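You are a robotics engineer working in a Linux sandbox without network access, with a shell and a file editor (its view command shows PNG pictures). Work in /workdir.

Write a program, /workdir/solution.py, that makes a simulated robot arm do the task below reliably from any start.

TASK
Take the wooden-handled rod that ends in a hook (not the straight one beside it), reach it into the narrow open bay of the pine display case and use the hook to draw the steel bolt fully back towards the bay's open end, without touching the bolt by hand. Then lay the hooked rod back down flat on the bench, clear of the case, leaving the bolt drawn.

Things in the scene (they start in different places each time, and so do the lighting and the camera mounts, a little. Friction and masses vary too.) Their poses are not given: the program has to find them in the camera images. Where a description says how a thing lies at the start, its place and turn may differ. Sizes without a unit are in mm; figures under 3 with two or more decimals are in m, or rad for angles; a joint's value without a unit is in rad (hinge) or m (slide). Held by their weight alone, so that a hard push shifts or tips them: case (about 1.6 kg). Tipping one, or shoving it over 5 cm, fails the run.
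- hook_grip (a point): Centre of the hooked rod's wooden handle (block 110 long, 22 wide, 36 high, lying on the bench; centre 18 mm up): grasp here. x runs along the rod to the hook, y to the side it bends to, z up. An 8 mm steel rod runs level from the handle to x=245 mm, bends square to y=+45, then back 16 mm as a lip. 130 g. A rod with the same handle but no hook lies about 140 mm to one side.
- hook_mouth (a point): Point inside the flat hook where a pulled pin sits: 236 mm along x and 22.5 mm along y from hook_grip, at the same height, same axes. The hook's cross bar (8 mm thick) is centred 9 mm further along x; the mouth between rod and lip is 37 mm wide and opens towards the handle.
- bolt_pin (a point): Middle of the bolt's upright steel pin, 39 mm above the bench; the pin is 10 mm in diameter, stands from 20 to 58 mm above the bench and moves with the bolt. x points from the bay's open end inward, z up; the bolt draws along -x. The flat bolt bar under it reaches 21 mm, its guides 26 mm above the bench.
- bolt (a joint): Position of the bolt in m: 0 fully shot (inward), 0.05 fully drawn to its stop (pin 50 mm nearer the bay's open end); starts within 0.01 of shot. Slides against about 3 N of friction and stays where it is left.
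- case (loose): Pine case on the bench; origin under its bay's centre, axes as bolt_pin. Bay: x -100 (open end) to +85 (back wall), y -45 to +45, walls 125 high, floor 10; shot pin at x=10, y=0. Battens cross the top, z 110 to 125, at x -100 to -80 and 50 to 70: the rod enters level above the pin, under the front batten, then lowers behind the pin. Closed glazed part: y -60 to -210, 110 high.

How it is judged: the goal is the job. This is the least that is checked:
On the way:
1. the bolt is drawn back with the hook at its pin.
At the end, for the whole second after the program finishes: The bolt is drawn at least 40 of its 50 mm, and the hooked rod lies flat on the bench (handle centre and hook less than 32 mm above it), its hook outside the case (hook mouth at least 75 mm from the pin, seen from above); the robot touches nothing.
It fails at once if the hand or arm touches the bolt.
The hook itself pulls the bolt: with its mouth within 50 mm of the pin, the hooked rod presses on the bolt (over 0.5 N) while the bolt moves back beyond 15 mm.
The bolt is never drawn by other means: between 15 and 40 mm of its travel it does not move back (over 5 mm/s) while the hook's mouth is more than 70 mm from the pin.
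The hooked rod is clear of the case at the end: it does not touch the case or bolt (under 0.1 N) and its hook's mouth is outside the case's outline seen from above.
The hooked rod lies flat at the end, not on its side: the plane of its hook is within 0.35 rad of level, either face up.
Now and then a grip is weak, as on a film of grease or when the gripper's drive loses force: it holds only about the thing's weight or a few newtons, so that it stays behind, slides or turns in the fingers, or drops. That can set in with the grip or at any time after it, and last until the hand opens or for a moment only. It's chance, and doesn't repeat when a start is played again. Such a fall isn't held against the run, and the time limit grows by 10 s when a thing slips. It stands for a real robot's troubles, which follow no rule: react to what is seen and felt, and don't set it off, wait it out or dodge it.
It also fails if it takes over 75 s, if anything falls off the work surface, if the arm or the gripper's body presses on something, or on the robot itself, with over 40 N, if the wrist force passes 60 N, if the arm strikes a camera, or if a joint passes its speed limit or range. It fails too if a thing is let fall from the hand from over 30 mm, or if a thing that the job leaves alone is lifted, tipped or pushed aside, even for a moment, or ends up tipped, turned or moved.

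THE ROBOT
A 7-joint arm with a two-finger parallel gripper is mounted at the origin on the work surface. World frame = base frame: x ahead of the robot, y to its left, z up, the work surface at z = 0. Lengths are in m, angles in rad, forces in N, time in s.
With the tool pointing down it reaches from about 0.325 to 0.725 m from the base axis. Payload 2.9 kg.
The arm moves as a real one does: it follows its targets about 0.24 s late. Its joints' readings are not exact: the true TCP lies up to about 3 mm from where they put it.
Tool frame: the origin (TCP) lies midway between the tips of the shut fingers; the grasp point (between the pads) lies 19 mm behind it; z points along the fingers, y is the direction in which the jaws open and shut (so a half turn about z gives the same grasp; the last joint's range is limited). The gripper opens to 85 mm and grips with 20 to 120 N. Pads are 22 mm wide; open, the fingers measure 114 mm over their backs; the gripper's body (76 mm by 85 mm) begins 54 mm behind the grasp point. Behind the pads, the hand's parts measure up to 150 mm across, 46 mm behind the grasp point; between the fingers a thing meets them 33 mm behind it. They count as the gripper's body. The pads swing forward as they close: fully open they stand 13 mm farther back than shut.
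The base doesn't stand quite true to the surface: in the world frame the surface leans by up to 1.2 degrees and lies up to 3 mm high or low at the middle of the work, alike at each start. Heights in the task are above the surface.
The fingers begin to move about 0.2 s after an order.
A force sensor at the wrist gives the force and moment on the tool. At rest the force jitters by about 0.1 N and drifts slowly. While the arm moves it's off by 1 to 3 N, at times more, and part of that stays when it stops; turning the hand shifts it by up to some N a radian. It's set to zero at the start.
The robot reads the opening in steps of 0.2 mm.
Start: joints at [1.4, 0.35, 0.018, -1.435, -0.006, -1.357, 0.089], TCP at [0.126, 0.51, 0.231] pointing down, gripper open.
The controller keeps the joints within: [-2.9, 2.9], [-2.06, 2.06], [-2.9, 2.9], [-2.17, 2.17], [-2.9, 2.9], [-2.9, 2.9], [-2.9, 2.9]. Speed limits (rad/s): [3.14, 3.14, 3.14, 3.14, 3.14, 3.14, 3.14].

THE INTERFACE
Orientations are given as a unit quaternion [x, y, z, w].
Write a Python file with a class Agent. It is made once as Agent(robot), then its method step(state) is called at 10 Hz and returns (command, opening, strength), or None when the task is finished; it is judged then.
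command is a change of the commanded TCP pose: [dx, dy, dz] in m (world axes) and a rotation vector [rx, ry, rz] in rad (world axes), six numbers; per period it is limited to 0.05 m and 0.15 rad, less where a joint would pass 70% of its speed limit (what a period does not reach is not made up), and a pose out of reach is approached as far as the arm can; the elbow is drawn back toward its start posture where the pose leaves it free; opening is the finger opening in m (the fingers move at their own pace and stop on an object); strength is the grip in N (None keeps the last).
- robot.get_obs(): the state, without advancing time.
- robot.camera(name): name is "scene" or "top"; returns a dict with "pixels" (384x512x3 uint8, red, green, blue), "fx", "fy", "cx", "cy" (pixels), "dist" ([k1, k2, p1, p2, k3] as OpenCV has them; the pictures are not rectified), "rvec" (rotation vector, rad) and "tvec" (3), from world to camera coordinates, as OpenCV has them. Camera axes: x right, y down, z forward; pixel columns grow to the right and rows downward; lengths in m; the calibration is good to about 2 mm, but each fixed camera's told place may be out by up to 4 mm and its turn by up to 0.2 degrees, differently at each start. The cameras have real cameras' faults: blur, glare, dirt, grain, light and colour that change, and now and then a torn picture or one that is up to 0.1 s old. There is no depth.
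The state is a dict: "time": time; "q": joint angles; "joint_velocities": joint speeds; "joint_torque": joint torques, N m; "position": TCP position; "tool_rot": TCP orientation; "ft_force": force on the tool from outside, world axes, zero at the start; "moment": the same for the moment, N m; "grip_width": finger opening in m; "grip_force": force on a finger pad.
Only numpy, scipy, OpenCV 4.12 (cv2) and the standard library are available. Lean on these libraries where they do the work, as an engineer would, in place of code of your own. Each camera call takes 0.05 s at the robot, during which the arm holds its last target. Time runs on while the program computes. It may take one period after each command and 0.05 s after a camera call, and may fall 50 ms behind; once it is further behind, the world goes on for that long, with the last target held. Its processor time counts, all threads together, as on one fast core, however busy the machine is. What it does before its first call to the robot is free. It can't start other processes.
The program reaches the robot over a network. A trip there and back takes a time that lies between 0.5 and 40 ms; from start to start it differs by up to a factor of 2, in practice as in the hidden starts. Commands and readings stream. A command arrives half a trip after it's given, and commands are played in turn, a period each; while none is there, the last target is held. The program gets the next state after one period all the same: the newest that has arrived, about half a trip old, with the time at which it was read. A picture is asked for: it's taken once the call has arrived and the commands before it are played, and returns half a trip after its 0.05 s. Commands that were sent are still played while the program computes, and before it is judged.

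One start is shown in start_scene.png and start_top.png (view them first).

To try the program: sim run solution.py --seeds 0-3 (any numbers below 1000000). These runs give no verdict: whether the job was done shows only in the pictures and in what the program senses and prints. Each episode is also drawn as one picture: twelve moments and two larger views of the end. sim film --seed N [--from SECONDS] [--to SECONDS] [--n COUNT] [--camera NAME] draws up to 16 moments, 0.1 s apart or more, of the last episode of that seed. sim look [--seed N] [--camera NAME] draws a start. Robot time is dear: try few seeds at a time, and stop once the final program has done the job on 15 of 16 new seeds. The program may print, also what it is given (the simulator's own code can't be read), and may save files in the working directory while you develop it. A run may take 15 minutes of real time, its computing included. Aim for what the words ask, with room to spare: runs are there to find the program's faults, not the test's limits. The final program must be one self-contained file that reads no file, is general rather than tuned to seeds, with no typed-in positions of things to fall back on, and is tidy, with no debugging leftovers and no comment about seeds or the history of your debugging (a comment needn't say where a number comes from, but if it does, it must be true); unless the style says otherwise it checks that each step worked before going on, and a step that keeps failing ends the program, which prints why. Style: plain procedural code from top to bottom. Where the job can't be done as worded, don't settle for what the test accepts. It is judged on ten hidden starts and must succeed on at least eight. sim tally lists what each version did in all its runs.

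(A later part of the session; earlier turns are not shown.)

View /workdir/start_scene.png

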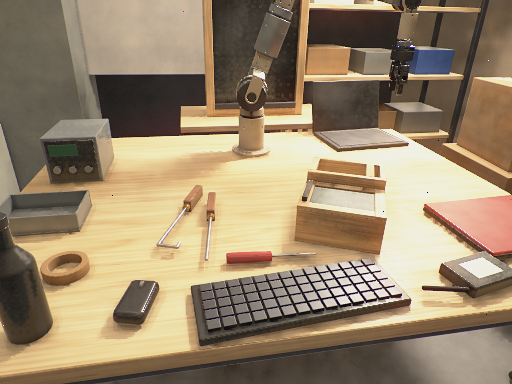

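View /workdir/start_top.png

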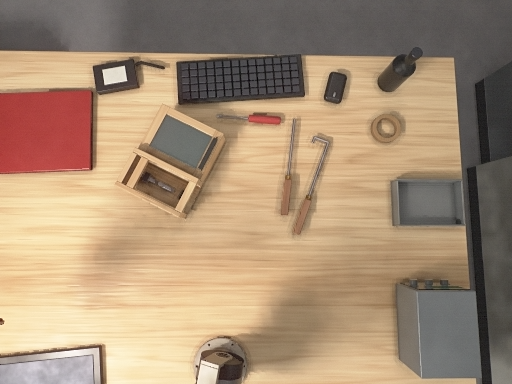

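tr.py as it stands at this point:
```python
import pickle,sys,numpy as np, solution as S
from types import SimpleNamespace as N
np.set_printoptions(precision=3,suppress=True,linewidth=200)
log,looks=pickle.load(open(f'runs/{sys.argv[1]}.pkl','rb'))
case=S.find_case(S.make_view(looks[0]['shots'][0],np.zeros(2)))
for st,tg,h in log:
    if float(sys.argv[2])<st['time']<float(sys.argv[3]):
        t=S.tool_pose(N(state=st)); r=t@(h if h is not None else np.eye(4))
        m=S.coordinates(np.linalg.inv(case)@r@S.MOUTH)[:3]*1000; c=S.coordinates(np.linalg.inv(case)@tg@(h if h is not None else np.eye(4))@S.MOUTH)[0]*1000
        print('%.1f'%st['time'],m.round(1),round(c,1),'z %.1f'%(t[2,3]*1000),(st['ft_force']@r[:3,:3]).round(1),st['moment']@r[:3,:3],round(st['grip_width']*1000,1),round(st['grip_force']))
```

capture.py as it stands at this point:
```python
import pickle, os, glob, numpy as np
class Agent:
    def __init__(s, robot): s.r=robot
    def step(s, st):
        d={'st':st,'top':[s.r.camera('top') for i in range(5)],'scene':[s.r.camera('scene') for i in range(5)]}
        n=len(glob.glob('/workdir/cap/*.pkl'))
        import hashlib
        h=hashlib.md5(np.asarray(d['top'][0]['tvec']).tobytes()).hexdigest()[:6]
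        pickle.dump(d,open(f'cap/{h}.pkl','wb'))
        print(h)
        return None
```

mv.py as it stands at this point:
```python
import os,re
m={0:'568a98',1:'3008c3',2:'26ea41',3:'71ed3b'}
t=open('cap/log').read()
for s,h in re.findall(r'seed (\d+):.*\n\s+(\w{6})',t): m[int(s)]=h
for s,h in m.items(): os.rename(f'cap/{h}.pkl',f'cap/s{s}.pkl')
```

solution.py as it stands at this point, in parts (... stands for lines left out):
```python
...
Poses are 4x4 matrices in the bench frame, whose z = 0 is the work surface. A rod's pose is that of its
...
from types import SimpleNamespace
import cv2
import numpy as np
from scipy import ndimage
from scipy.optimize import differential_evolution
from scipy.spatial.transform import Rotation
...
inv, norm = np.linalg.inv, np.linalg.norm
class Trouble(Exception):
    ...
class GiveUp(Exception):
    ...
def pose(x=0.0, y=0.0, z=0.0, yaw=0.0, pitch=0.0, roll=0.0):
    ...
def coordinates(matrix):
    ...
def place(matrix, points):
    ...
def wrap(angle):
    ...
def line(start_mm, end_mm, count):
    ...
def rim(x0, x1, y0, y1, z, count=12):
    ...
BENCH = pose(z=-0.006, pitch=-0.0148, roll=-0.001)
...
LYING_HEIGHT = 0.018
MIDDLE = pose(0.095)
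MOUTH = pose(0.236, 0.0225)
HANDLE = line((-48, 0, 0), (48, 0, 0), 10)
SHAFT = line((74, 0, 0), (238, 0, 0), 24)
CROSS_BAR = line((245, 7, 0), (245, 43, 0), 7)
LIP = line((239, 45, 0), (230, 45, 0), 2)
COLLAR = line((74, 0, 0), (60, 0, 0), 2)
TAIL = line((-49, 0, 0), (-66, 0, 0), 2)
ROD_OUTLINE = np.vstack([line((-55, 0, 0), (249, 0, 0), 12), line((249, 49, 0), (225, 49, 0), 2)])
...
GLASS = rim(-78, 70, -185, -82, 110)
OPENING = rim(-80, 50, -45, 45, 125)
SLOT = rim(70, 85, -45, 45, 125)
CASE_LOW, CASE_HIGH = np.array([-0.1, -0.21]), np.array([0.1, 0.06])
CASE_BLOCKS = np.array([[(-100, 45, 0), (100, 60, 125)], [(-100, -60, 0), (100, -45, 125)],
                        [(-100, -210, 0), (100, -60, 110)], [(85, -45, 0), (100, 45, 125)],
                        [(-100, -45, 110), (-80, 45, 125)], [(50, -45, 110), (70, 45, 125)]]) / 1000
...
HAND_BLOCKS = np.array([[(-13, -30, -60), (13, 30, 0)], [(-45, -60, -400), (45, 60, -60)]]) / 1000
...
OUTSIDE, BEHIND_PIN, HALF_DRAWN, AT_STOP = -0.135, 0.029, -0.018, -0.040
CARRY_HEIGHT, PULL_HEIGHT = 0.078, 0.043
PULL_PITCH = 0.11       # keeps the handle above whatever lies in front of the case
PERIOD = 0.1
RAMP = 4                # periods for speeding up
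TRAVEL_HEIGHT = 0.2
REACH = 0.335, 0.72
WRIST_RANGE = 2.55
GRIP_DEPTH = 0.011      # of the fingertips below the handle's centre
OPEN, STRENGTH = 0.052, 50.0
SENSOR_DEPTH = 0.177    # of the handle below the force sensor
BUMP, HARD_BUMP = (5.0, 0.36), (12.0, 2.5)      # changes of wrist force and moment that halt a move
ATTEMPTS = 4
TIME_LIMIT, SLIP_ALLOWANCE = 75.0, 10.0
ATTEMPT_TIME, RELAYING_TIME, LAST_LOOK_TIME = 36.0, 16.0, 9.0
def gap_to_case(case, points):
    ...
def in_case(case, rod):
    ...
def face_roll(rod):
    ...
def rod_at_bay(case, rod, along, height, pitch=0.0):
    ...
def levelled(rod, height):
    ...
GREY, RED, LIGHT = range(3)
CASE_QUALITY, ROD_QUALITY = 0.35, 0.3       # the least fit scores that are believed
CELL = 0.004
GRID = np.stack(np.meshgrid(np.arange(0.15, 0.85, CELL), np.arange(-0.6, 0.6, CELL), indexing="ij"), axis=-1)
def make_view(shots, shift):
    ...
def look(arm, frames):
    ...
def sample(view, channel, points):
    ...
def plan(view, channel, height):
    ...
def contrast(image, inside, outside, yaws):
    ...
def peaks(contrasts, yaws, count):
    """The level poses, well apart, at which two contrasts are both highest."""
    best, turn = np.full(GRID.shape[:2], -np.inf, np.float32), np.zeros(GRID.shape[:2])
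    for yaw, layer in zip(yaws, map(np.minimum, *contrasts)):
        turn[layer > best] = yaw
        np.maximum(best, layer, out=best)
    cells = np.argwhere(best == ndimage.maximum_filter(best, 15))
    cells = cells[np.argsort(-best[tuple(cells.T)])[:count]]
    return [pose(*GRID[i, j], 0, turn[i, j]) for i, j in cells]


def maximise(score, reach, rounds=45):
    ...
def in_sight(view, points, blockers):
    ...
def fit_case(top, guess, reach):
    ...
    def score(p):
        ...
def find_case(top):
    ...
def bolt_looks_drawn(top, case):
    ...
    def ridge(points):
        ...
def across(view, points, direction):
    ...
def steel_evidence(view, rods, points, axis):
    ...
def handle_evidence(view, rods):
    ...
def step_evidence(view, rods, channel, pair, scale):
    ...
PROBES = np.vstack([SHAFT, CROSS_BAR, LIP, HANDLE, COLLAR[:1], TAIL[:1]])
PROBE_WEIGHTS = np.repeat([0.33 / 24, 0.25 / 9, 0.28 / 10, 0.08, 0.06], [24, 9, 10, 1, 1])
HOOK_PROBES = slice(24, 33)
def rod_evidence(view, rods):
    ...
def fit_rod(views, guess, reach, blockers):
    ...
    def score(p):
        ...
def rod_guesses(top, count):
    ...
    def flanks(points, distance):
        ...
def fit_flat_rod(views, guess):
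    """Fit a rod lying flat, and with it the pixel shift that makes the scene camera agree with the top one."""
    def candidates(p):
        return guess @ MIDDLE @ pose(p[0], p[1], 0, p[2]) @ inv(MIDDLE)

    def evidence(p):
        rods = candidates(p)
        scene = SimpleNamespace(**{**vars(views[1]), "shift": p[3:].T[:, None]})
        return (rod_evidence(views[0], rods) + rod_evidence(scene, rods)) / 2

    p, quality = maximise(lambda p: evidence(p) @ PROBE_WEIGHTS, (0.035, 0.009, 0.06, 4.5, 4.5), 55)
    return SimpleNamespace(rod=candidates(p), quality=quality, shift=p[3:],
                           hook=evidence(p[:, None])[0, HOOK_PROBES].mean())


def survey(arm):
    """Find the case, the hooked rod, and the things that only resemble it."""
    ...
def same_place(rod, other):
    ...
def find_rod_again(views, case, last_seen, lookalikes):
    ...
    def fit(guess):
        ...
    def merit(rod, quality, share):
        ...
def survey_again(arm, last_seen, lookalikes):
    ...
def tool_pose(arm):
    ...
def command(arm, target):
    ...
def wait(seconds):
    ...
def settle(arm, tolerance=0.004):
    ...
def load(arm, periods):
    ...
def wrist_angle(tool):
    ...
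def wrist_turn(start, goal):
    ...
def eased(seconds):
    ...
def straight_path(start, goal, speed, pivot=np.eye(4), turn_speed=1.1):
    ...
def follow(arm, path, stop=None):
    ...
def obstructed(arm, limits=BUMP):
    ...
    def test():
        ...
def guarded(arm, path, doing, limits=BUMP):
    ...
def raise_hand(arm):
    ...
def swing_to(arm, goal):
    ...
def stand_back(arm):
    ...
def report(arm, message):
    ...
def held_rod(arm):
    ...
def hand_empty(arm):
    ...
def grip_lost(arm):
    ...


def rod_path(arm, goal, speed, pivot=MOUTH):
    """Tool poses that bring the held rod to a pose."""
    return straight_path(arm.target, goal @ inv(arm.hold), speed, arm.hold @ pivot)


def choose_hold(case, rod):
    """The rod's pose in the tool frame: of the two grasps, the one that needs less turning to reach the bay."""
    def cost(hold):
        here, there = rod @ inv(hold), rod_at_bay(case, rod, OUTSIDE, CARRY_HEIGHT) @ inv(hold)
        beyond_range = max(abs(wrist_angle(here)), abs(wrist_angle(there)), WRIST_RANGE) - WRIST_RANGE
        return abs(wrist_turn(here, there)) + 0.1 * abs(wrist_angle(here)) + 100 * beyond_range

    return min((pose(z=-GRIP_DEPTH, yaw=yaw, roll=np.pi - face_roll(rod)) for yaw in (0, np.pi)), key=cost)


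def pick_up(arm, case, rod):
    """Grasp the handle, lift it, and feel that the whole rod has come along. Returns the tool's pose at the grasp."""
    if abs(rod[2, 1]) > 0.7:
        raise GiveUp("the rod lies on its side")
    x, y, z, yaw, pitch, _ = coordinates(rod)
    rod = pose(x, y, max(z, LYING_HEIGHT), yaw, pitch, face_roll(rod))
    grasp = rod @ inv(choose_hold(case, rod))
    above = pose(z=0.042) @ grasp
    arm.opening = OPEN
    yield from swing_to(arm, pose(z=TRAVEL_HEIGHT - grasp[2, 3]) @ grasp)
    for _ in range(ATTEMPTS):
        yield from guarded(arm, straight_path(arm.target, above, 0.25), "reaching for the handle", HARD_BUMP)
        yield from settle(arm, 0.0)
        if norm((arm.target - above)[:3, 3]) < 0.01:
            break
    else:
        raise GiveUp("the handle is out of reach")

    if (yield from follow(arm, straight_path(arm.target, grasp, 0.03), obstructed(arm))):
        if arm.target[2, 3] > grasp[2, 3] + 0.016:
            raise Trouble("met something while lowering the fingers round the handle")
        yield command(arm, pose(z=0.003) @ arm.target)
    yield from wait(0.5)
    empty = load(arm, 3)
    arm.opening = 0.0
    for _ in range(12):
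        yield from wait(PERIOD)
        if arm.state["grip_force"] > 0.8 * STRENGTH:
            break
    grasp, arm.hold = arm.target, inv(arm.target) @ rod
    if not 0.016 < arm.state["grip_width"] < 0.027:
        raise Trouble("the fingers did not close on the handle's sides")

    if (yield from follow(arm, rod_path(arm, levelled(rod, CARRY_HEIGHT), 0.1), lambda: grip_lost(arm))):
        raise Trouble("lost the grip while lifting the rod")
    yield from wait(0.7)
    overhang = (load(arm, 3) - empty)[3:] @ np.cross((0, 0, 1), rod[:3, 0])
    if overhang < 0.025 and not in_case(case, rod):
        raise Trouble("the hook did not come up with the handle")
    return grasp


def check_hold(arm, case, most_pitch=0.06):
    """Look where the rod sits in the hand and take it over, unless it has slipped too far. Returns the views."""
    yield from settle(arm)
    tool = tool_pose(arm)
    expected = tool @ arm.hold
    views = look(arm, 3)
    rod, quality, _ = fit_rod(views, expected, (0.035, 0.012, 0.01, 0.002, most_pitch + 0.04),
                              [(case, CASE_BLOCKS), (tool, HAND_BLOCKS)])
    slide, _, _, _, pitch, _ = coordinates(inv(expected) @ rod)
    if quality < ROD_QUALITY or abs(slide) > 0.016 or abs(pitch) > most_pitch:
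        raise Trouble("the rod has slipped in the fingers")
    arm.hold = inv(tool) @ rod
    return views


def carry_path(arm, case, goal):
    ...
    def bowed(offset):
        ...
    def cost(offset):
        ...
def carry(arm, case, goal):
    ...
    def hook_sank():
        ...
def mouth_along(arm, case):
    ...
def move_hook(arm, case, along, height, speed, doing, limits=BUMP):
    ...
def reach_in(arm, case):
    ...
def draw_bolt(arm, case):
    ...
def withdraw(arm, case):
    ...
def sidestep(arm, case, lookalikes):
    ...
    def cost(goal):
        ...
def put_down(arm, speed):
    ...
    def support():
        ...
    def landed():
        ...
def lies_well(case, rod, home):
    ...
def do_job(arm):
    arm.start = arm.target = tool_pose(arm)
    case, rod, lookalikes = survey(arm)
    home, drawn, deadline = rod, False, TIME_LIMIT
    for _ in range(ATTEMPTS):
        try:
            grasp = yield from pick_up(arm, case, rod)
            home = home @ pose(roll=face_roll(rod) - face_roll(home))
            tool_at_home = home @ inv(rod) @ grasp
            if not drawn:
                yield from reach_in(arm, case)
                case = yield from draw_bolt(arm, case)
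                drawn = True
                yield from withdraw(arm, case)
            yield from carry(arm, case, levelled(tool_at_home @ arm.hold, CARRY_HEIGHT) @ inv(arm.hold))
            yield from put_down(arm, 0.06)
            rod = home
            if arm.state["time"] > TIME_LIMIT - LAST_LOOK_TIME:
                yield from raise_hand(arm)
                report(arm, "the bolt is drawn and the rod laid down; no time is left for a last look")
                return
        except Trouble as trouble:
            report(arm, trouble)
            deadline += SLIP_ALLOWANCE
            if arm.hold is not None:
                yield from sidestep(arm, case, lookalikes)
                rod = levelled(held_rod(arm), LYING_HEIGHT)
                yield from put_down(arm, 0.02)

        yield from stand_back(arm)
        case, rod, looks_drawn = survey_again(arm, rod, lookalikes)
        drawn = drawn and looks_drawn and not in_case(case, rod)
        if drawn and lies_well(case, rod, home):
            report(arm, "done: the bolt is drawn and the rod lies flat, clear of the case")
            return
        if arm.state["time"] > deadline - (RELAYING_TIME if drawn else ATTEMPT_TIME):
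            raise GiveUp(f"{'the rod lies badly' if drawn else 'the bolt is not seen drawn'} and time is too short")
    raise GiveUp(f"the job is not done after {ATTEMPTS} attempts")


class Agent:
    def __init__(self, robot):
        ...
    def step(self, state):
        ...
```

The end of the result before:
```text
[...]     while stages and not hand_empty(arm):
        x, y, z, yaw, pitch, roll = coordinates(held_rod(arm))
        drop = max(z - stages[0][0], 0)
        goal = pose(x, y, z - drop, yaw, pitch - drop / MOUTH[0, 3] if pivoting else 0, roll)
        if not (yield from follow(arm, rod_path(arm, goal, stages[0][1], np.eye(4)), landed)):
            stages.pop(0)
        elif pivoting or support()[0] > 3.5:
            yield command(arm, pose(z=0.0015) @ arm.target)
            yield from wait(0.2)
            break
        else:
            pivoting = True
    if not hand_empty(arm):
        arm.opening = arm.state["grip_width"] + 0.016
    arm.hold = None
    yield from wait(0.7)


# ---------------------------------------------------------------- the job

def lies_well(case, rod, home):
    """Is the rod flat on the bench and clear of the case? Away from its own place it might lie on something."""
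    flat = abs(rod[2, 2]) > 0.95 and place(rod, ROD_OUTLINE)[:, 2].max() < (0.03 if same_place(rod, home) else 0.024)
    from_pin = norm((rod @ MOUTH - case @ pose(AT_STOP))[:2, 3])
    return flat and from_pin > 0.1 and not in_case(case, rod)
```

```bash
cd /workdir; python3 - <<'E'
s=open('solution.py').read()
def sub(a,b,new):
    global s
    i=s.index(a); j=s.index(b,i); s=s[:i]+new+s[j:]
def rep(a,b):
    global s
    assert a in s,a; s=s.replace(a,b)
sub('def choose_hold','def pick_up','''def choose_hold(route):
    """The rod's pose in the tool frame: of the two grasps, the one that suits the wrist along a route of rod poses."""
    def cost(hold):
        tools = [rod @ inv(hold) for rod in route]
        beyond_range = sum(max(abs(wrist_angle(tool)) - WRIST_RANGE, 0) for tool in tools)
        turning = sum(abs(wrist_turn(a, b)) for a, b in zip(tools, tools[1:]))
        return turning + 0.2 * abs(wrist_angle(tools[0])) + 100 * beyond_range

    return min((pose(z=-GRIP_DEPTH, yaw=yaw, roll=np.pi - face_roll(route[0])) for yaw in (0, np.pi)), key=cost)


''')
rep('def pick_up(arm, case, rod):','def pick_up(arm, case, rod, home):')
rep('choose_hold(case, rod))','choose_hold([rod, rod_at_bay(case, rod, OUTSIDE, CARRY_HEIGHT), home]))')
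rep('''            grasp = yield from pick_up(arm, case, rod)
            home = home @ pose(roll=face_roll(rod) - face_roll(home))
''','''            home = home @ pose(roll=face_roll(rod) - face_roll(home))
            grasp = yield from pick_up(arm, case, rod, home)
''')
rep('> TIME_LIMIT - LAST_LOOK_TIME:','> TIME_LIMIT - LAST_LOOK_TIME and not hand_empty(arm):')
open('solution.py','w').write(s)
E
awk 'length>120' solution.py; sed -n '/^def do_job/,$p' solution.py; sim run solution.py --seeds 100-103
```

```text
def do_job(arm):
    arm.start = arm.target = tool_pose(arm)
    case, rod, lookalikes = survey(arm)
    home, drawn, deadline = rod, False, TIME_LIMIT
    for _ in range(ATTEMPTS):
        try:
            home = home @ pose(roll=face_roll(rod) - face_roll(home))
            grasp = yield from pick_up(arm, case, rod, home)
            tool_at_home = home @ inv(rod) @ grasp
            if not drawn:
                yield from reach_in(arm, case)
                case = yield from draw_bolt(arm, case)
                drawn = True
                yield from withdraw(arm, case)
            yield from carry(arm, case, levelled(tool_at_home @ arm.hold, CARRY_HEIGHT) @ inv(arm.hold))
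            yield from put_down(arm, 0.06)
            rod = home
            if arm.state["time"] > TIME_LIMIT - LAST_LOOK_TIME and not hand_empty(arm):
                yield from raise_hand(arm)
                report(arm, "the bolt is drawn and the rod laid down; no time is left for a last look")
                return
        except Trouble as trouble:
            report(arm, trouble)
            deadline += SLIP_ALLOWANCE
            if arm.hold is not None:
                yield from sidestep(arm, case, lookalikes)
                rod = levelled(held_rod(arm), LYING_HEIGHT)
                yield from put_down(arm, 0.02)

        yield from stand_back(arm)
        case, rod, looks_drawn = survey_again(arm, rod, lookalikes)
        drawn = drawn and looks_drawn and not in_case(case, rod)
        if drawn and lies_well(case, rod, home):
            report(arm, "done: the bolt is drawn and the rod lies flat, clear of the case")
            return
        if arm.state["time"] > deadline - (RELAYING_TIME if drawn else ATTEMPT_TIME):
            raise GiveUp(f"{'the rod lies badly' if drawn else 'the bolt is not seen drawn'} and time is too short")
    raise GiveUp(f"the job is not done after {ATTEMPTS} attempts")


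class Agent:
    def __init__(self, robot):
        self.arm = SimpleNamespace(robot=robot, state=None, loads=[], start=None, target=None, hold=None,
                                   opening=OPEN, scene_shift=np.zeros(2))
        self.job = do_job(self.arm)

    def step(self, state):
        self.arm.state = state
        self.arm.loads.append(np.r_[state["ft_force"], state["moment"]])
        try:
            return next(self.job), self.arm.opening, STRENGTH
        except GiveUp as reason:
            report(self.arm, f"giving up: {reason}")
        except StopIteration:
            pass
        return None
seed 100: ran (43.86 s, 1.11 s of it while the program computed)
  peaks (forces smoothed over 0.04 s; joint_speed as a share of its limit): {'wrist_N': 7.9, 'joint_speed': 0.28}
  printed:
    25.6 s: pulled the pin to x = -39 mm with 3.6 N; the case gave 4 mm
    41.7 s: done: the bolt is drawn and the rod lies flat, clear of the case
seed 101: ran (45.5 s, 0.97 s of it while the program computed)
  peaks (forces smoothed over 0.04 s; joint_speed as a share of its limit): {'wrist_N': 18.8, 'joint_speed': 0.27}
  printed:
    26.9 s: pulled the pin to x = -40 mm with 3.6 N; the case gave 4 mm
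    43.4 s: done: the bolt is drawn and the rod lies flat, clear of the case
seed 102: ran (44.38 s, 1.03 s of it while the program computed)
  peaks (forces smoothed over 0.04 s; joint_speed as a share of its limit): {'wrist_N': 17.59, 'joint_speed': 0.27}
  printed:
    25.3 s: pulled the pin to x = -39 mm with 3.4 N; the case gave 5 mm
    42.2 s: done: the bolt is drawn and the rod lies flat, clear of the case
seed 103: ran (61.93 s, 1.97 s of it while the program computed)
  peaks (forces smoothed over 0.04 s; joint_speed as a share of its limit): {'wrist_N': 11.08, 'joint_speed': 0.28}
  printed:
    14.4 s: the rod has slipped in the fingers
    50.2 s: the hook has not brought the pin to its stop
    59.9 s: giving up: the bolt is not seen drawn and time is too short
seed 100 drawn, picture: /workdir/pics/film_39_100.png
seed 101 drawn, picture: /workdir/pics/film_39_101.png
seed 102 drawn, picture: /workdir/pics/film_39_102.png
seed 103 drawn, picture: /workdir/pics/film_39_103.png
4 run
```

View /workdir/pics/film_39_103.png

```bash
cd /workdir; sim film --seed 103 --from 11 --to 50 --n 16 --camera top
```

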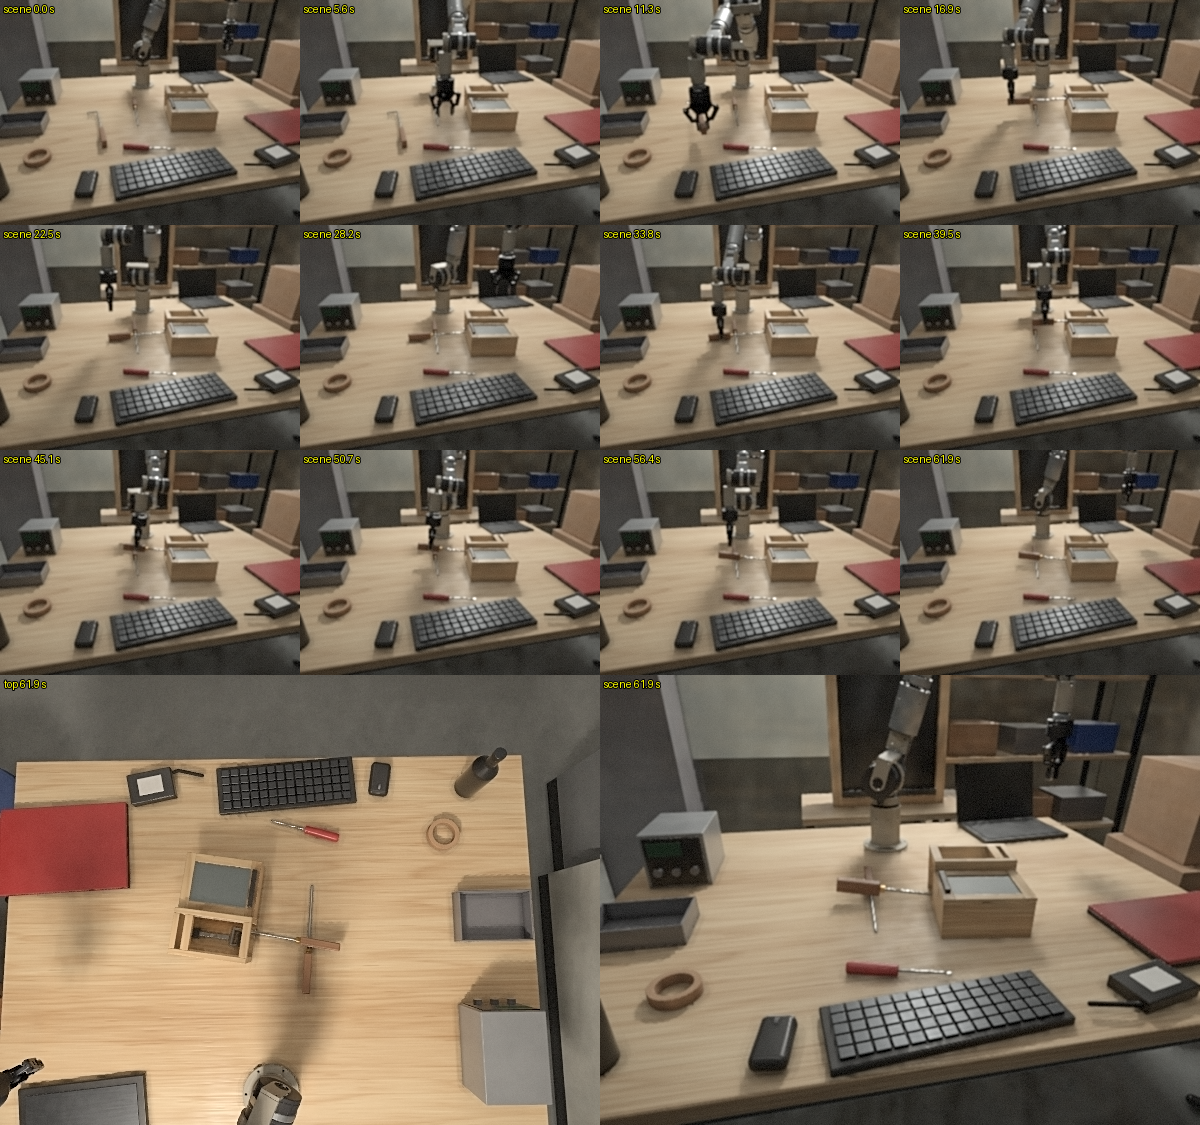

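```text
picture: /workdir/pics/part_3_103.png
```

```bash
cd /workdir; cat >> devtail.py <<'E'
_fit_rod, _fit_case = fit_rod, fit_case
def fit_rod(views, guess, reach, blockers):
    r = _fit_rod(views, guess, reach, blockers)
    print("  rod", round(LOOKS[-1]["t"], 1), round(r[1], 2), round(r[2], 2), (coordinates(inv(guess) @ r[0]) * 1000).round(1)); return r
def fit_case(top, guess, reach):
    r = _fit_case(top, guess, reach)
    if reach[0] > .025: print("  case", round(r[1], 2), (coordinates(inv(guess) @ r[0]) * 1000).round(1))
    return r
E
cat solution.py devtail.py > dev.py; sim run dev.py --seeds 103
```

```text
seed 103: ran (61.94 s, 1.07 s of it while the program computed)
  peaks (forces smoothed over 0.04 s; joint_speed as a share of its limit): {'wrist_N': 13.12, 'joint_speed': 0.28}
  printed:
      rod 14.4 0.45 0.8 [ 35.    4.5 -10.    1.5  23.5  -0. ]
    14.4 s: the rod has slipped in the fingers
      rod 26.2 0.56 1.0 [ 35.   -1.  -11.9  26.1 -28.1   0. ]
      rod 35.7 0.6 0.68 [  3.3   0.1 -10.    1.9  19.5   0. ]
      rod 40.9 0.53 0.47 [  1.   -1.7  -3.2  -1.  -32.5  -0. ]
      rod 44.1 0.58 0.51 [0.7 1.1 1.2 0.9 1.3 0. ]
      case 0.63 [-0.3  0.4  0.  -4.5  0.   0. ]
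      rod 46.8 0.61 0.54 [-0.4  0.2 -1.2  0.2 -7.1 -0. ]
      case 0.71 [ 0.4 -0.   0.   0.1  0.   0. ]
      rod 48.4 0.59 0.54 [ 0.3 -0.3 -0.2  1.3 -2.8 -0. ]
      case 0.72 [-0.2 -0.2  0.  -0.2  0.   0. ]
      rod 50.1 0.6 0.54 [ 0.  0. -0.  0.  0.  0.]
      case 0.71 [ 0. -0.  0.  0.  0.  0.]
    50.1 s: the hook has not brought the pin to its stop
      rod 59.9 0.57 0.79 [ -0.6  -1.2   3.8 -18.2  69.6   0. ]
    59.9 s: giving up: the bolt is not seen drawn and time is too short
    log 70247 59.8667
seed 103 drawn, picture: /workdir/pics/film_40_103.png
1 run
```

```bash
cd /workdir; cat > t5.py <<'E'
import pickle,sys,cv2,numpy as np, solution as S
np.set_printoptions(precision=3,suppress=True,linewidth=200)
log,looks=pickle.load(open(f'runs/{sys.argv[1]}.pkl','rb'));lk=looks[0]
views=[S.make_view(s,np.zeros(2)) for s in lk['shots']]
fits=[]
for g in S.rod_guesses(views[0],5):
    f=S.fit_flat_rod(views,g);fits.append(f);print(S.coordinates(g),S.coordinates(np.linalg.inv(g)@f.rod)*1000,f.quality,f.hook,f.shift)
f=max(fits,key=lambda f:f.quality+f.hook);o=[]
for v,s,sh in zip(views,lk['shots'],(0,f.shift)):
    im=cv2.resize(np.mean([x['pixels'] for x in s],0).astype('u1')[...,::-1],None,fx=4,fy=4,interpolation=2)
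    p=S.place(f.rod,S.PROBES)@v.projection[:,:3].T+v.projection[:,3];p=(p[:,:2]/p[:,2:]+sh)*4+1.5
    for u in p: cv2.circle(im,tuple(u.round().astype(int)),1,(255,0,0),-1)
    o.append(cv2.getRectSubPix(im,(600,600),tuple(p[5])))
cv2.imwrite('pics/z.png',np.hstack(o))
E
python3 t5.py 70247; python3 tr.py 70247 41 50 | awk 'NR%3==0'
```

View /workdir/pics/z.png

```text
[ 0.693 -0.194  0.018  1.257  0.     0.   ] [34.987 -0.687  0.    10.142  0.     0.   ] 0.28486016255469 -0.013108984489614764 [2.61  1.963]
[ 0.307 -0.099  0.018 -0.052  0.     0.   ] [ 12.05   6.03   0.   -29.04   0.     0.  ] 0.43945773617948486 -0.00853066023470698 [-3.909  0.106]
[ 0.696 -0.258  0.018 -3.037  0.     0.   ] [34.999  2.54   0.    -8.829  0.     0.   ] 0.434612932309378 0.3917342573404312 [-4.498 -4.385]
[0.571 0.415 0.018 0.052 0.    0.   ] [  6.602   2.32    0.    -25.871   0.      0.   ] 0.23545404329801628 0.24092281449379194 [4.499 0.944]
[ 0.813  0.429  0.018 -3.089  0.     0.   ] [34.988 -0.412  0.    18.838  0.     0.   ] 0.19422809134785884 0.03488297548998768 [-2.34  -4.494]
41.6 [29.4 -2.6 48.6] 23.1 z 69.9 [ 0.5  0.9 -1.9] [ 0.04  -0.041 -0.022] 21.2 50
41.9 [25.2 -2.2 48.3] 14.6 z 70.3 [ 0.5  0.5 -1.3] [ 0.027 -0.04  -0.017] 21.2 50
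42.2 [16.4 -2.8 47.6] 6.0 z 71.0 [-0.1  0.2 -1.9] [ 0.021 -0.042 -0.016] 21.2 50
42.5 [ 9.7 -1.7 46.7] -2.5 z 71.2 [ 1.8  0.7 -0.5] [-0.006 -0.587 -0.11 ] 21.2 51
42.8 [-0.1 -0.7 45.7] -11.0 z 71.8 [0.7 0.7 1.1] [ 0.108 -0.853 -0.008] 21.2 51
43.1 [-13.4  -1.1  44.4] -17.4 z 72.2 [-0.9  0.8 -1.7] [ 0.032  0.076 -0.013] 21.2 50
43.4 [-16.9  -0.5  44.1] -18.1 z 72.7 [ 0.6  0.8 -1.7] [ 0.028 -0.072 -0.026] 21.2 50
43.7 [-18.1  -0.3  43.9] -18.1 z 72.8 [ 0.6  0.9 -1.7] [ 0.034 -0.076 -0.023] 21.2 50
44.0 [-18.3  -0.3  43.9] -18.1 z 72.9 [ 0.6  0.9 -1.8] [ 0.027 -0.068 -0.016] 21.2 50
44.9 [-17.7   0.7  45.2] -21.4 z 73.3 [ 0.7  0.8 -1.9] [ 0.031 -0.073 -0.02 ] 21.2 50
45.1 [-21.2   0.8  45.2] -29.6 z 73.4 [ 0.9  1.  -1.8] [ 0.032 -0.076 -0.023] 21.2 50
45.5 [-29.    1.   45.2] -37.7 z 73.6 [ 0.5  1.1 -1.6] [ 0.044 -0.072 -0.021] 21.2 50
45.8 [-36.5   1.2  45.1] -43.8 z 73.0 [ 0.8  0.8 -2.4] [ 0.056 -0.065 -0.03 ] 21.2 50
46.0 [-42.7   0.1  44.6] -44.5 z 72.4 [ 0.8  0.7 -1.8] [ 0.035 -0.067 -0.022] 21.2 50
46.4 [-44.4  -0.1  44.4] -44.5 z 72.2 [ 0.6  1.1 -1.9] [ 0.041 -0.072 -0.03 ] 21.2 50
46.6 [-44.7  -0.1  44.4] -44.5 z 72.2 [ 0.7  0.9 -1.9] [ 0.035 -0.076 -0.024] 21.2 50
47.4 [-45.2   0.   44.9] -45.8 z 72.2 [ 0.7  0.9 -1.9] [ 0.028 -0.075 -0.023] 21.2 50
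47.7 [-45.4  -0.8  44.7] -46.1 z 72.4 [ 0.4  0.7 -1.8] [ 0.027 -0.062 -0.024] 21.2 50
48.0 [-46.1  -0.6  44.1] -46.1 z 72.8 [ 0.7  0.5 -1.9] [ 0.007 -0.077 -0.017] 21.2 50
48.3 [-46.2  -0.3  44.1] -46.1 z 73.1 [ 0.6  0.8 -1.9] [ 0.03  -0.073 -0.019] 21.2 50
49.1 [-46.   -0.1  44.5] -47.7 z 73.1 [ 0.5  0.8 -1.9] [ 0.032 -0.075 -0.015] 21.2 50
49.4 [-46.5   0.   44.4] -48.3 z 73.2 [ 0.6  0.7 -1.8] [ 0.024 -0.091 -0.022] 21.2 50
49.7 [-48.   -0.5  44.6] -48.3 z 73.7 [ 0.5  0.8 -2.1] [ 0.029 -0.078 -0.023] 21.2 50
```

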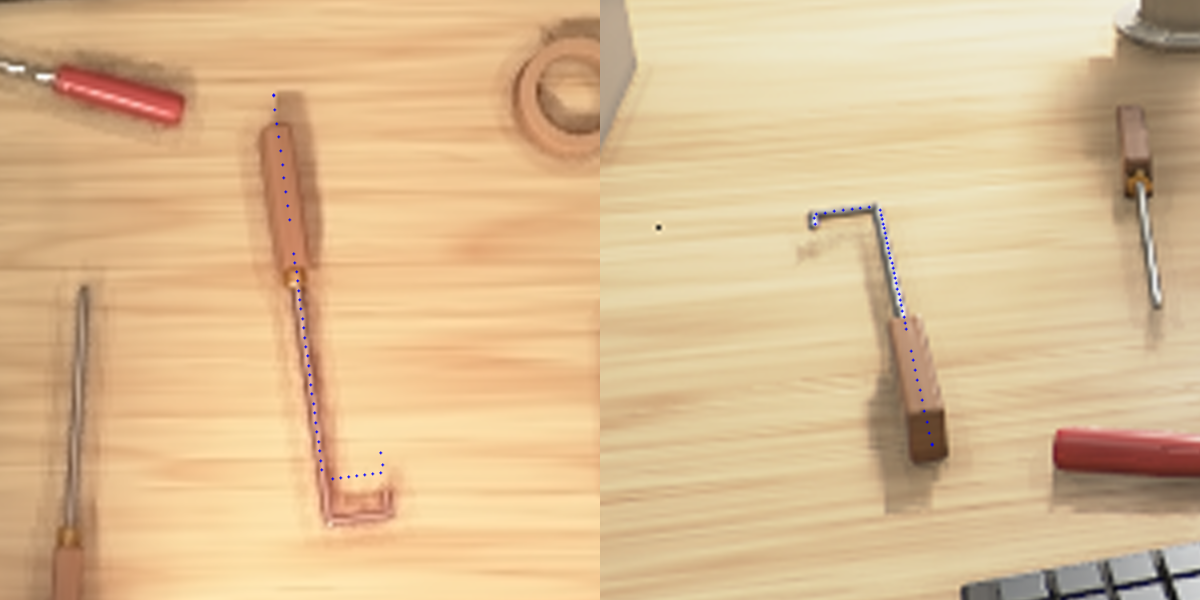

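```bash
cd /workdir; sim run capture.py --seeds 200-239 | grep -v -e peaks -e printed > cap/log; sed -i 's/^m={.*/m={}/' mv.py; python3 mv.py; python3 - <<'E'
import pickle
l=pickle.load(open('runs/70247.pkl','rb'))[1][0]['shots'];pickle.dump(dict(top=l[0],scene=l[1]),open('cap/s103.pkl','wb'))
s=open('solution.py').read()
def sub(a,b,new):
    global s
    i=s.index(a); j=s.index(b,i); s=s[:i]+new+s[j:]
def rep(a,b):
    global s
    assert a in s,a; s=s.replace(a,b)
rep('''    for yaw, layer in zip(yaws, map(np.minimum, *contrasts)):
''','''    for yaw, first, second in zip(yaws, *contrasts):
        layer = np.maximum(first, 0) * np.maximum(second, 0)
''')
rep('''    def candidates(p):
        return guess @ MIDDLE @ pose(p[0], p[1], 0, p[2]) @ inv(MIDDLE)
''','''    def candidates(p):
        return guess @ MIDDLE @ pose(p[0], p[1], 0, p[2]) @ inv(MIDDLE)
''')
rep('''    p, quality = maximise(lambda p: evidence(p) @ PROBE_WEIGHTS, (0.035, 0.009, 0.06, 4.5, 4.5), 55)
''','''    # A rough pose is least sure along the rod, so look far that way first.
    guess = candidates(maximise(lambda p: evidence(p) @ PROBE_WEIGHTS, (0.08, 0.009, 0.06, 4.5, 4.5), 25)[0])
    p, quality = maximise(lambda p: evidence(p) @ PROBE_WEIGHTS, (0.025, 0.006, 0.04, 5.0, 5.0))
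''')
rep('''(0.035, 0.012, 0.01, 0.002, most_pitch + 0.04)''','''(0.035, 0.014, 0.014, 0.002, most_pitch + 0.04)''')
rep('''    slide, _, _, _, pitch, _ = coordinates(inv(expected) @ rod)''','''    slide, aside, _, _, pitch, _ = coordinates(inv(expected) @ rod)''')
rep('''    arm.hold = inv(tool) @ rod
''','''    arm.hold = arm.hold @ pose(slide, aside, pitch=pitch)       # the grasp tells the height better than the cameras
''')
open('solution.py','w').write(s)
E
cat > t6.py <<'E'
import pickle,sys,cv2,time,numpy as np, solution as S
np.set_printoptions(precision=2,suppress=True,linewidth=200)
o=[]
for s in [103]+list(range(200,240))+list(range(16)):
    d=pickle.load(open(f'cap/s{s}.pkl','rb'));t=time.process_time()
    views=[S.make_view(d[k],np.zeros(2)) for k in('top','scene')]
    c=S.find_case(views[0]);cq=S.fit_case(views[0],c,(.003,.003,.01))[1]
    g=S.rod_guesses(views[0],5);fits=[S.fit_flat_rod(views,x) for x in g];k=np.argsort([-f.quality-f.hook for f in fits]);f=fits[k[0]]
    rest=[x for x in fits if not S.same_place(x.rod,f.rod)];n=max(rest,key=lambda x:x.quality+x.hook)
    views[1].shift=f.shift;e=[S.rod_evidence(v,f.rod[None])[0] for v in views]
    print(s,'t%.1f case %.2f'%(time.process_time()-t,cq),'rank',k[0],'off %3.0f'%(S.coordinates(np.linalg.inv(g[k[0]])@f.rod)[0]*1000),'q',np.array([x@S.PROBE_WEIGHTS for x in e]),'hook',np.array([x[24:33].mean() for x in e]),'next %.2f %.2f'%(n.quality,n.hook),f.shift,'r %.2f'%np.linalg.norm(f.rod[:2,3]),'stage r %.2f'%np.linalg.norm(S.rod_at_bay(c,f.rod,S.OUTSIDE,.078)[:2,3]),'gap %.3f'%S.gap_to_case(c,S.place(f.rod,S.ROD_OUTLINE)).min(),S.bolt_looks_drawn(views[0],c))
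    v=views[0];im=cv2.resize(np.mean([x['pixels'] for x in d['top']],0).astype('u1')[...,::-1],None,fx=1,fy=1)
    for P,col in((S.place(f.rod,S.PROBES[::2]),(255,0,0)),(S.place(c,np.vstack([S.GLASS[0],S.OPENING[0]])[::3]),(0,255,0))):
        p=P@v.projection[:,:3].T+v.projection[:,3]
        for u in p[:,:2]/p[:,2:]: im[round(u[1]),round(u[0])]=col
    o.append(im[65:265,85:385])
o=o[:41]+[o[0]*0]
cv2.imwrite('pics/z.png',np.vstack([np.hstack(o[i:i+6]) for i in range(0,42,6)]))
E
python3 t6.py
```

View /workdir/pics/z.png

```text
103 t1.5 case 0.75 rank 2 off -41 q [0.2  0.28] hook [0.06 0.42] next 0.44 -0.01 [4.95 0.93] r 0.71 stage r 0.45 gap 0.176 False
200 t1.5 case 0.70 rank 0 off -12 q [0.58 0.76] hook [0.55 0.83] next 0.49 0.02 [ 1.55 -0.7 ] r 0.53 stage r 0.46 gap 0.286 False
201 t1.4 case 0.66 rank 0 off -10 q [0.72 0.79] hook [0.71 0.77] next 0.53 -0.12 [-0.23 -1.03] r 0.59 stage r 0.41 gap 0.322 False
202 t1.4 case 0.78 rank 0 off -10 q [0.65 0.83] hook [0.55 0.68] next 0.51 0.03 [1.66 0.41] r 0.50 stage r 0.64 gap 0.291 False
203 t1.5 case 0.75 rank 0 off  -8 q [0.73 0.24] hook [0.65 0.21] next 0.28 0.08 [-3.02 -0.42] r 0.52 stage r 0.44 gap 0.143 False
204 t1.5 case 0.72 rank 0 off  -7 q [0.67 0.76] hook [0.51 0.81] next 0.53 0.02 [ 0.74 -0.86] r 0.45 stage r 0.47 gap 0.205 False
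205 t1.5 case 0.72 rank 1 off -12 q [0.6  0.73] hook [0.54 0.86] next 0.56 0.00 [-1.52 -1.85] r 0.65 stage r 0.57 gap 0.310 False
206 t1.6 case 0.65 rank 0 off   2 q [0.65 0.81] hook [0.6  0.82] next 0.52 0.03 [-0.78 -1.61] r 0.58 stage r 0.58 gap 0.402 False
207 t1.4 case 0.76 rank 2 off -12 q [0.53 0.76] hook [0.45 0.67] next 0.29 0.23 [ 0.27 -0.96] r 0.54 stage r 0.48 gap 0.228 False
208 t1.4 case 0.67 rank 0 off -16 q [0.64 0.82] hook [0.53 0.73] next 0.55 -0.05 [ 0.87 -0.61] r 0.66 stage r 0.44 gap 0.199 False
209 t1.4 case 0.76 rank 0 off   8 q [0.62 0.58] hook [0.55 0.64] next 0.45 0.04 [ 1.65 -1.9 ] r 0.71 stage r 0.48 gap 0.222 False
210 t1.5 case 0.73 rank 1 off  14 q [0.64 0.75] hook [0.61 0.72] next 0.49 -0.01 [ 2.45 -1.22] r 0.68 stage r 0.45 gap 0.280 False
211 t1.5 case 0.60 rank 0 off  -5 q [0.62 0.71] hook [0.52 0.67] next 0.52 -0.07 [-0.51 -0.05] r 0.54 stage r 0.50 gap 0.062 True
212 t1.4 case 0.79 rank 1 off -12 q [0.65 0.78] hook [0.49 0.79] next 0.26 0.30 [ 1.7 -2.1] r 0.54 stage r 0.45 gap 0.349 False
213 t1.4 case 0.69 rank 1 off -13 q [0.68 0.7 ] hook [0.7  0.79] next 0.56 0.01 [-0.85  1.21] r 0.66 stage r 0.33 gap 0.188 False
214 t1.5 case 0.67 rank 0 off  11 q [0.66 0.5 ] hook [0.58 0.64] next 0.41 -0.06 [0.55 0.68] r 0.63 stage r 0.61 gap 0.299 False
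215 t1.4 case 0.75 rank 1 off   3 q [0.63 0.64] hook [0.59 0.75] next 0.51 -0.02 [1.61 0.11] r 0.68 stage r 0.55 gap 0.054 False
216 t1.5 case 0.78 rank 1 off -15 q [0.65 0.84] hook [0.63 0.77] next 0.53 -0.03 [-2.81 -0.7 ] r 0.49 stage r 0.52 gap 0.245 False
217 t1.3 case 0.69 rank 0 off   2 q [0.63 0.77] hook [0.74 0.76] next 0.54 0.06 [-0.42  0.15] r 0.48 stage r 0.42 gap 0.209 False
218 t1.4 case 0.68 rank 0 off  -7 q [0.62 0.75] hook [0.39 0.78] next 0.53 -0.00 [ 3.03 -2.69] r 0.59 stage r 0.57 gap 0.475 False
219 t1.4 case 0.75 rank 0 off  10 q [0.73 0.33] hook [0.66 0.19] next 0.33 0.03 [ 0.88 -0.27] r 0.71 stage r 0.56 gap 0.272 False
220 t1.6 case 0.61 rank 1 off   0 q [0.67 0.83] hook [0.59 0.9 ] next 0.60 0.02 [ 0.08 -1.43] r 0.51 stage r 0.62 gap 0.256 False
221 t1.4 case 0.79 rank 1 off   0 q [0.62 0.84] hook [0.6  0.79] next 0.24 0.30 [-1.56  0.86] r 0.45 stage r 0.62 gap 0.038 False
222 t1.6 case 0.74 rank 1 off -11 q [0.65 0.78] hook [0.44 0.78] next 0.57 -0.05 [ 1.18 -0.37] r 0.48 stage r 0.61 gap 0.303 False
223 t1.5 case 0.71 rank 1 off   8 q [0.69 0.69] hook [0.58 0.7 ] next 0.23 0.30 [-1.87  0.37] r 0.70 stage r 0.57 gap 0.346 False
224 t1.7 case 0.70 rank 2 off  -2 q [0.66 0.65] hook [0.57 0.82] next 0.28 0.15 [-1.85  0.14] r 0.70 stage r 0.36 gap 0.383 False
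225 t1.5 case 0.73 rank 1 off   9 q [0.62 0.74] hook [0.57 0.62] next 0.54 -0.05 [2.21 0.25] r 0.67 stage r 0.42 gap 0.144 False
226 t1.5 case 0.67 rank 1 off   9 q [0.72 0.75] hook [0.6  0.71] next 0.58 -0.04 [ 1.49 -1.7 ] r 0.72 stage r 0.55 gap 0.430 False
227 t1.7 case 0.67 rank 1 off  -8 q [0.65 0.72] hook [0.76 0.79] next 0.52 0.03 [-0.42 -0.08] r 0.67 stage r 0.35 gap 0.433 False
228 t1.6 case 0.62 rank 0 off   9 q [0.47 0.68] hook [0.33 0.75] next 0.31 0.10 [ 0.06 -1.21] r 0.68 stage r 0.57 gap 0.172 True
229 t1.3 case 0.76 rank 1 off   9 q [0.69 0.86] hook [0.61 0.84] next 0.59 0.01 [-1.22  0.77] r 0.60 stage r 0.52 gap 0.093 False
230 t1.3 case 0.60 rank 0 off  -8 q [0.69 0.78] hook [0.6  0.76] next 0.58 0.00 [ 0.25 -1.49] r 0.49 stage r 0.59 gap 0.317 False
231 t1.4 case 0.72 rank 0 off   8 q [0.64 0.81] hook [0.5  0.87] next 0.52 -0.05 [-0.24 -1.68] r 0.61 stage r 0.53 gap 0.497 False
232 t1.3 case 0.69 rank 0 off  -8 q [0.67 0.79] hook [0.59 0.8 ] next 0.51 -0.03 [0.05 0.1 ] r 0.45 stage r 0.55 gap 0.199 False
233 t1.4 case 0.74 rank 0 off   4 q [0.69 0.55] hook [0.62 0.64] next 0.44 0.03 [-1.74 -0.41] r 0.69 stage r 0.35 gap 0.222 False
234 t1.5 case 0.69 rank 0 off   8 q [0.62 0.45] hook [0.57 0.66] next 0.38 0.02 [ 2.32 -1.8 ] r 0.47 stage r 0.42 gap 0.316 False
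235 t1.5 case 0.71 rank 1 off -12 q [0.55 0.81] hook [0.55 0.7 ] next 0.51 -0.01 [-0.47 -1.02] r 0.65 stage r 0.41 gap 0.318 False
236 t1.4 case 0.77 rank 0 off  -9 q [0.69 0.44] hook [0.63 0.47] next 0.27 0.21 [0.32 0.52] r 0.51 stage r 0.55 gap 0.253 False
237 t1.4 case 0.70 rank 2 off  13 q [0.64 0.86] hook [0.71 0.85] next 0.28 0.49 [-2.98 -0.59] r 0.68 stage r 0.67 gap 0.076 False
238 t1.4 case 0.65 rank 2 off  -4 q [0.53 0.83] hook [0.5  0.82] next 0.39 0.58 [1.02 0.04] r 0.63 stage r 0.41 gap 0.052 False
239 t1.6 case 0.57 rank 0 off   8 q [0.57 0.73] hook [0.68 0.72] next 0.47 0.04 [2.83 0.1 ] r 0.59 stage r 0.50 gap 0.072 False
0 t1.6 case 0.71 rank 1 off  -1 q [0.67 0.73] hook [0.51 0.75] next 0.57 -0.05 [-1.1 -3.7] r 0.51 stage r 0.60 gap 0.329 False
1 t1.4 case 0.71 rank 0 off -10 q [0.69 0.85] hook [0.52 0.77] next 0.50 -0.02 [-2.3   1.81] r 0.67 stage r 0.49 gap 0.109 False
2 t1.4 case 0.79 rank 1 off  13 q [0.6 0.7] hook [0.44 0.73] next 0.52 0.02 [ 1.77 -0.25] r 0.69 stage r 0.53 gap 0.306 False
3 t1.5 case 0.77 rank 4 off  -7 q [0.53 0.7 ] hook [0.41 0.75] next 0.48 0.03 [ 0.27 -0.77] r 0.58 stage r 0.58 gap 0.229 False
4 t1.6 case 0.68 rank 0 off -14 q [0.73 0.81] hook [0.69 0.72] next 0.50 -0.01 [ 0.56 -1.62] r 0.54 stage r 0.54 gap 0.490 False
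5 t1.5 case 0.70 rank 2 off   8 q [0.6  0.85] hook [0.56 0.83] next 0.22 0.37 [-0.17 -0.37] r 0.60 stage r 0.48 gap 0.095 False
6 t1.4 case 0.70 rank 2 off  -4 q [0.65 0.66] hook [0.6  0.77] next 0.28 0.19 [ 0.25 -0.44] r 0.64 stage r 0.59 gap 0.360 False
7 t1.4 case 0.80 rank 4 off   7 q [0.56 0.72] hook [0.62 0.74] next 0.47 -0.01 [ 0.64 -1.14] r 0.64 stage r 0.48 gap 0.195 False
8 t1.4 case 0.65 rank 1 off  -9 q [0.68 0.62] hook [0.62 0.45] next 0.55 -0.00 [1.01 0.55] r 0.59 stage r 0.46 gap 0.330 False
9 t1.4 case 0.66 rank 1 off   8 q [0.54 0.78] hook [0.32 0.72] next 0.58 0.03 [ 0.07 -1.73] r 0.62 stage r 0.62 gap 0.096 False
10 t1.4 case 0.76 rank 0 off -12 q [0.61 0.82] hook [0.5  0.75] next 0.57 -0.03 [1.36 0.13] r 0.49 stage r 0.54 gap 0.206 False
11 t1.5 case 0.48 rank 2 off -12 q [0.42 0.78] hook [0.45 0.77] next 0.49 -0.12 [-0.74 -0.58] r 0.48 stage r 0.52 gap 0.319 False
12 t1.5 case 0.71 rank 1 off   5 q [0.67 0.73] hook [0.63 0.63] next 0.25 0.38 [-0.23  1.19] r 0.55 stage r 0.50 gap 0.206 False
13 t1.4 case 0.70 rank 1 off  -2 q [0.59 0.71] hook [0.54 0.63] next 0.47 -0.00 [-0.33 -1.07] r 0.72 stage r 0.68 gap 0.312 False
14 t1.6 case 0.73 rank 0 off   8 q [0.61 0.81] hook [0.5 0.7] next 0.24 0.23 [-0.89  0.21] r 0.59 stage r 0.43 gap 0.211 False
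15 t1.4 case 0.72 rank 1 off  -3 q [0.69 0.61] hook [0.72 0.73] next 0.51 0.01 [-0.82  0.4 ] r 0.72 stage r 0.55 gap 0.448 False
```

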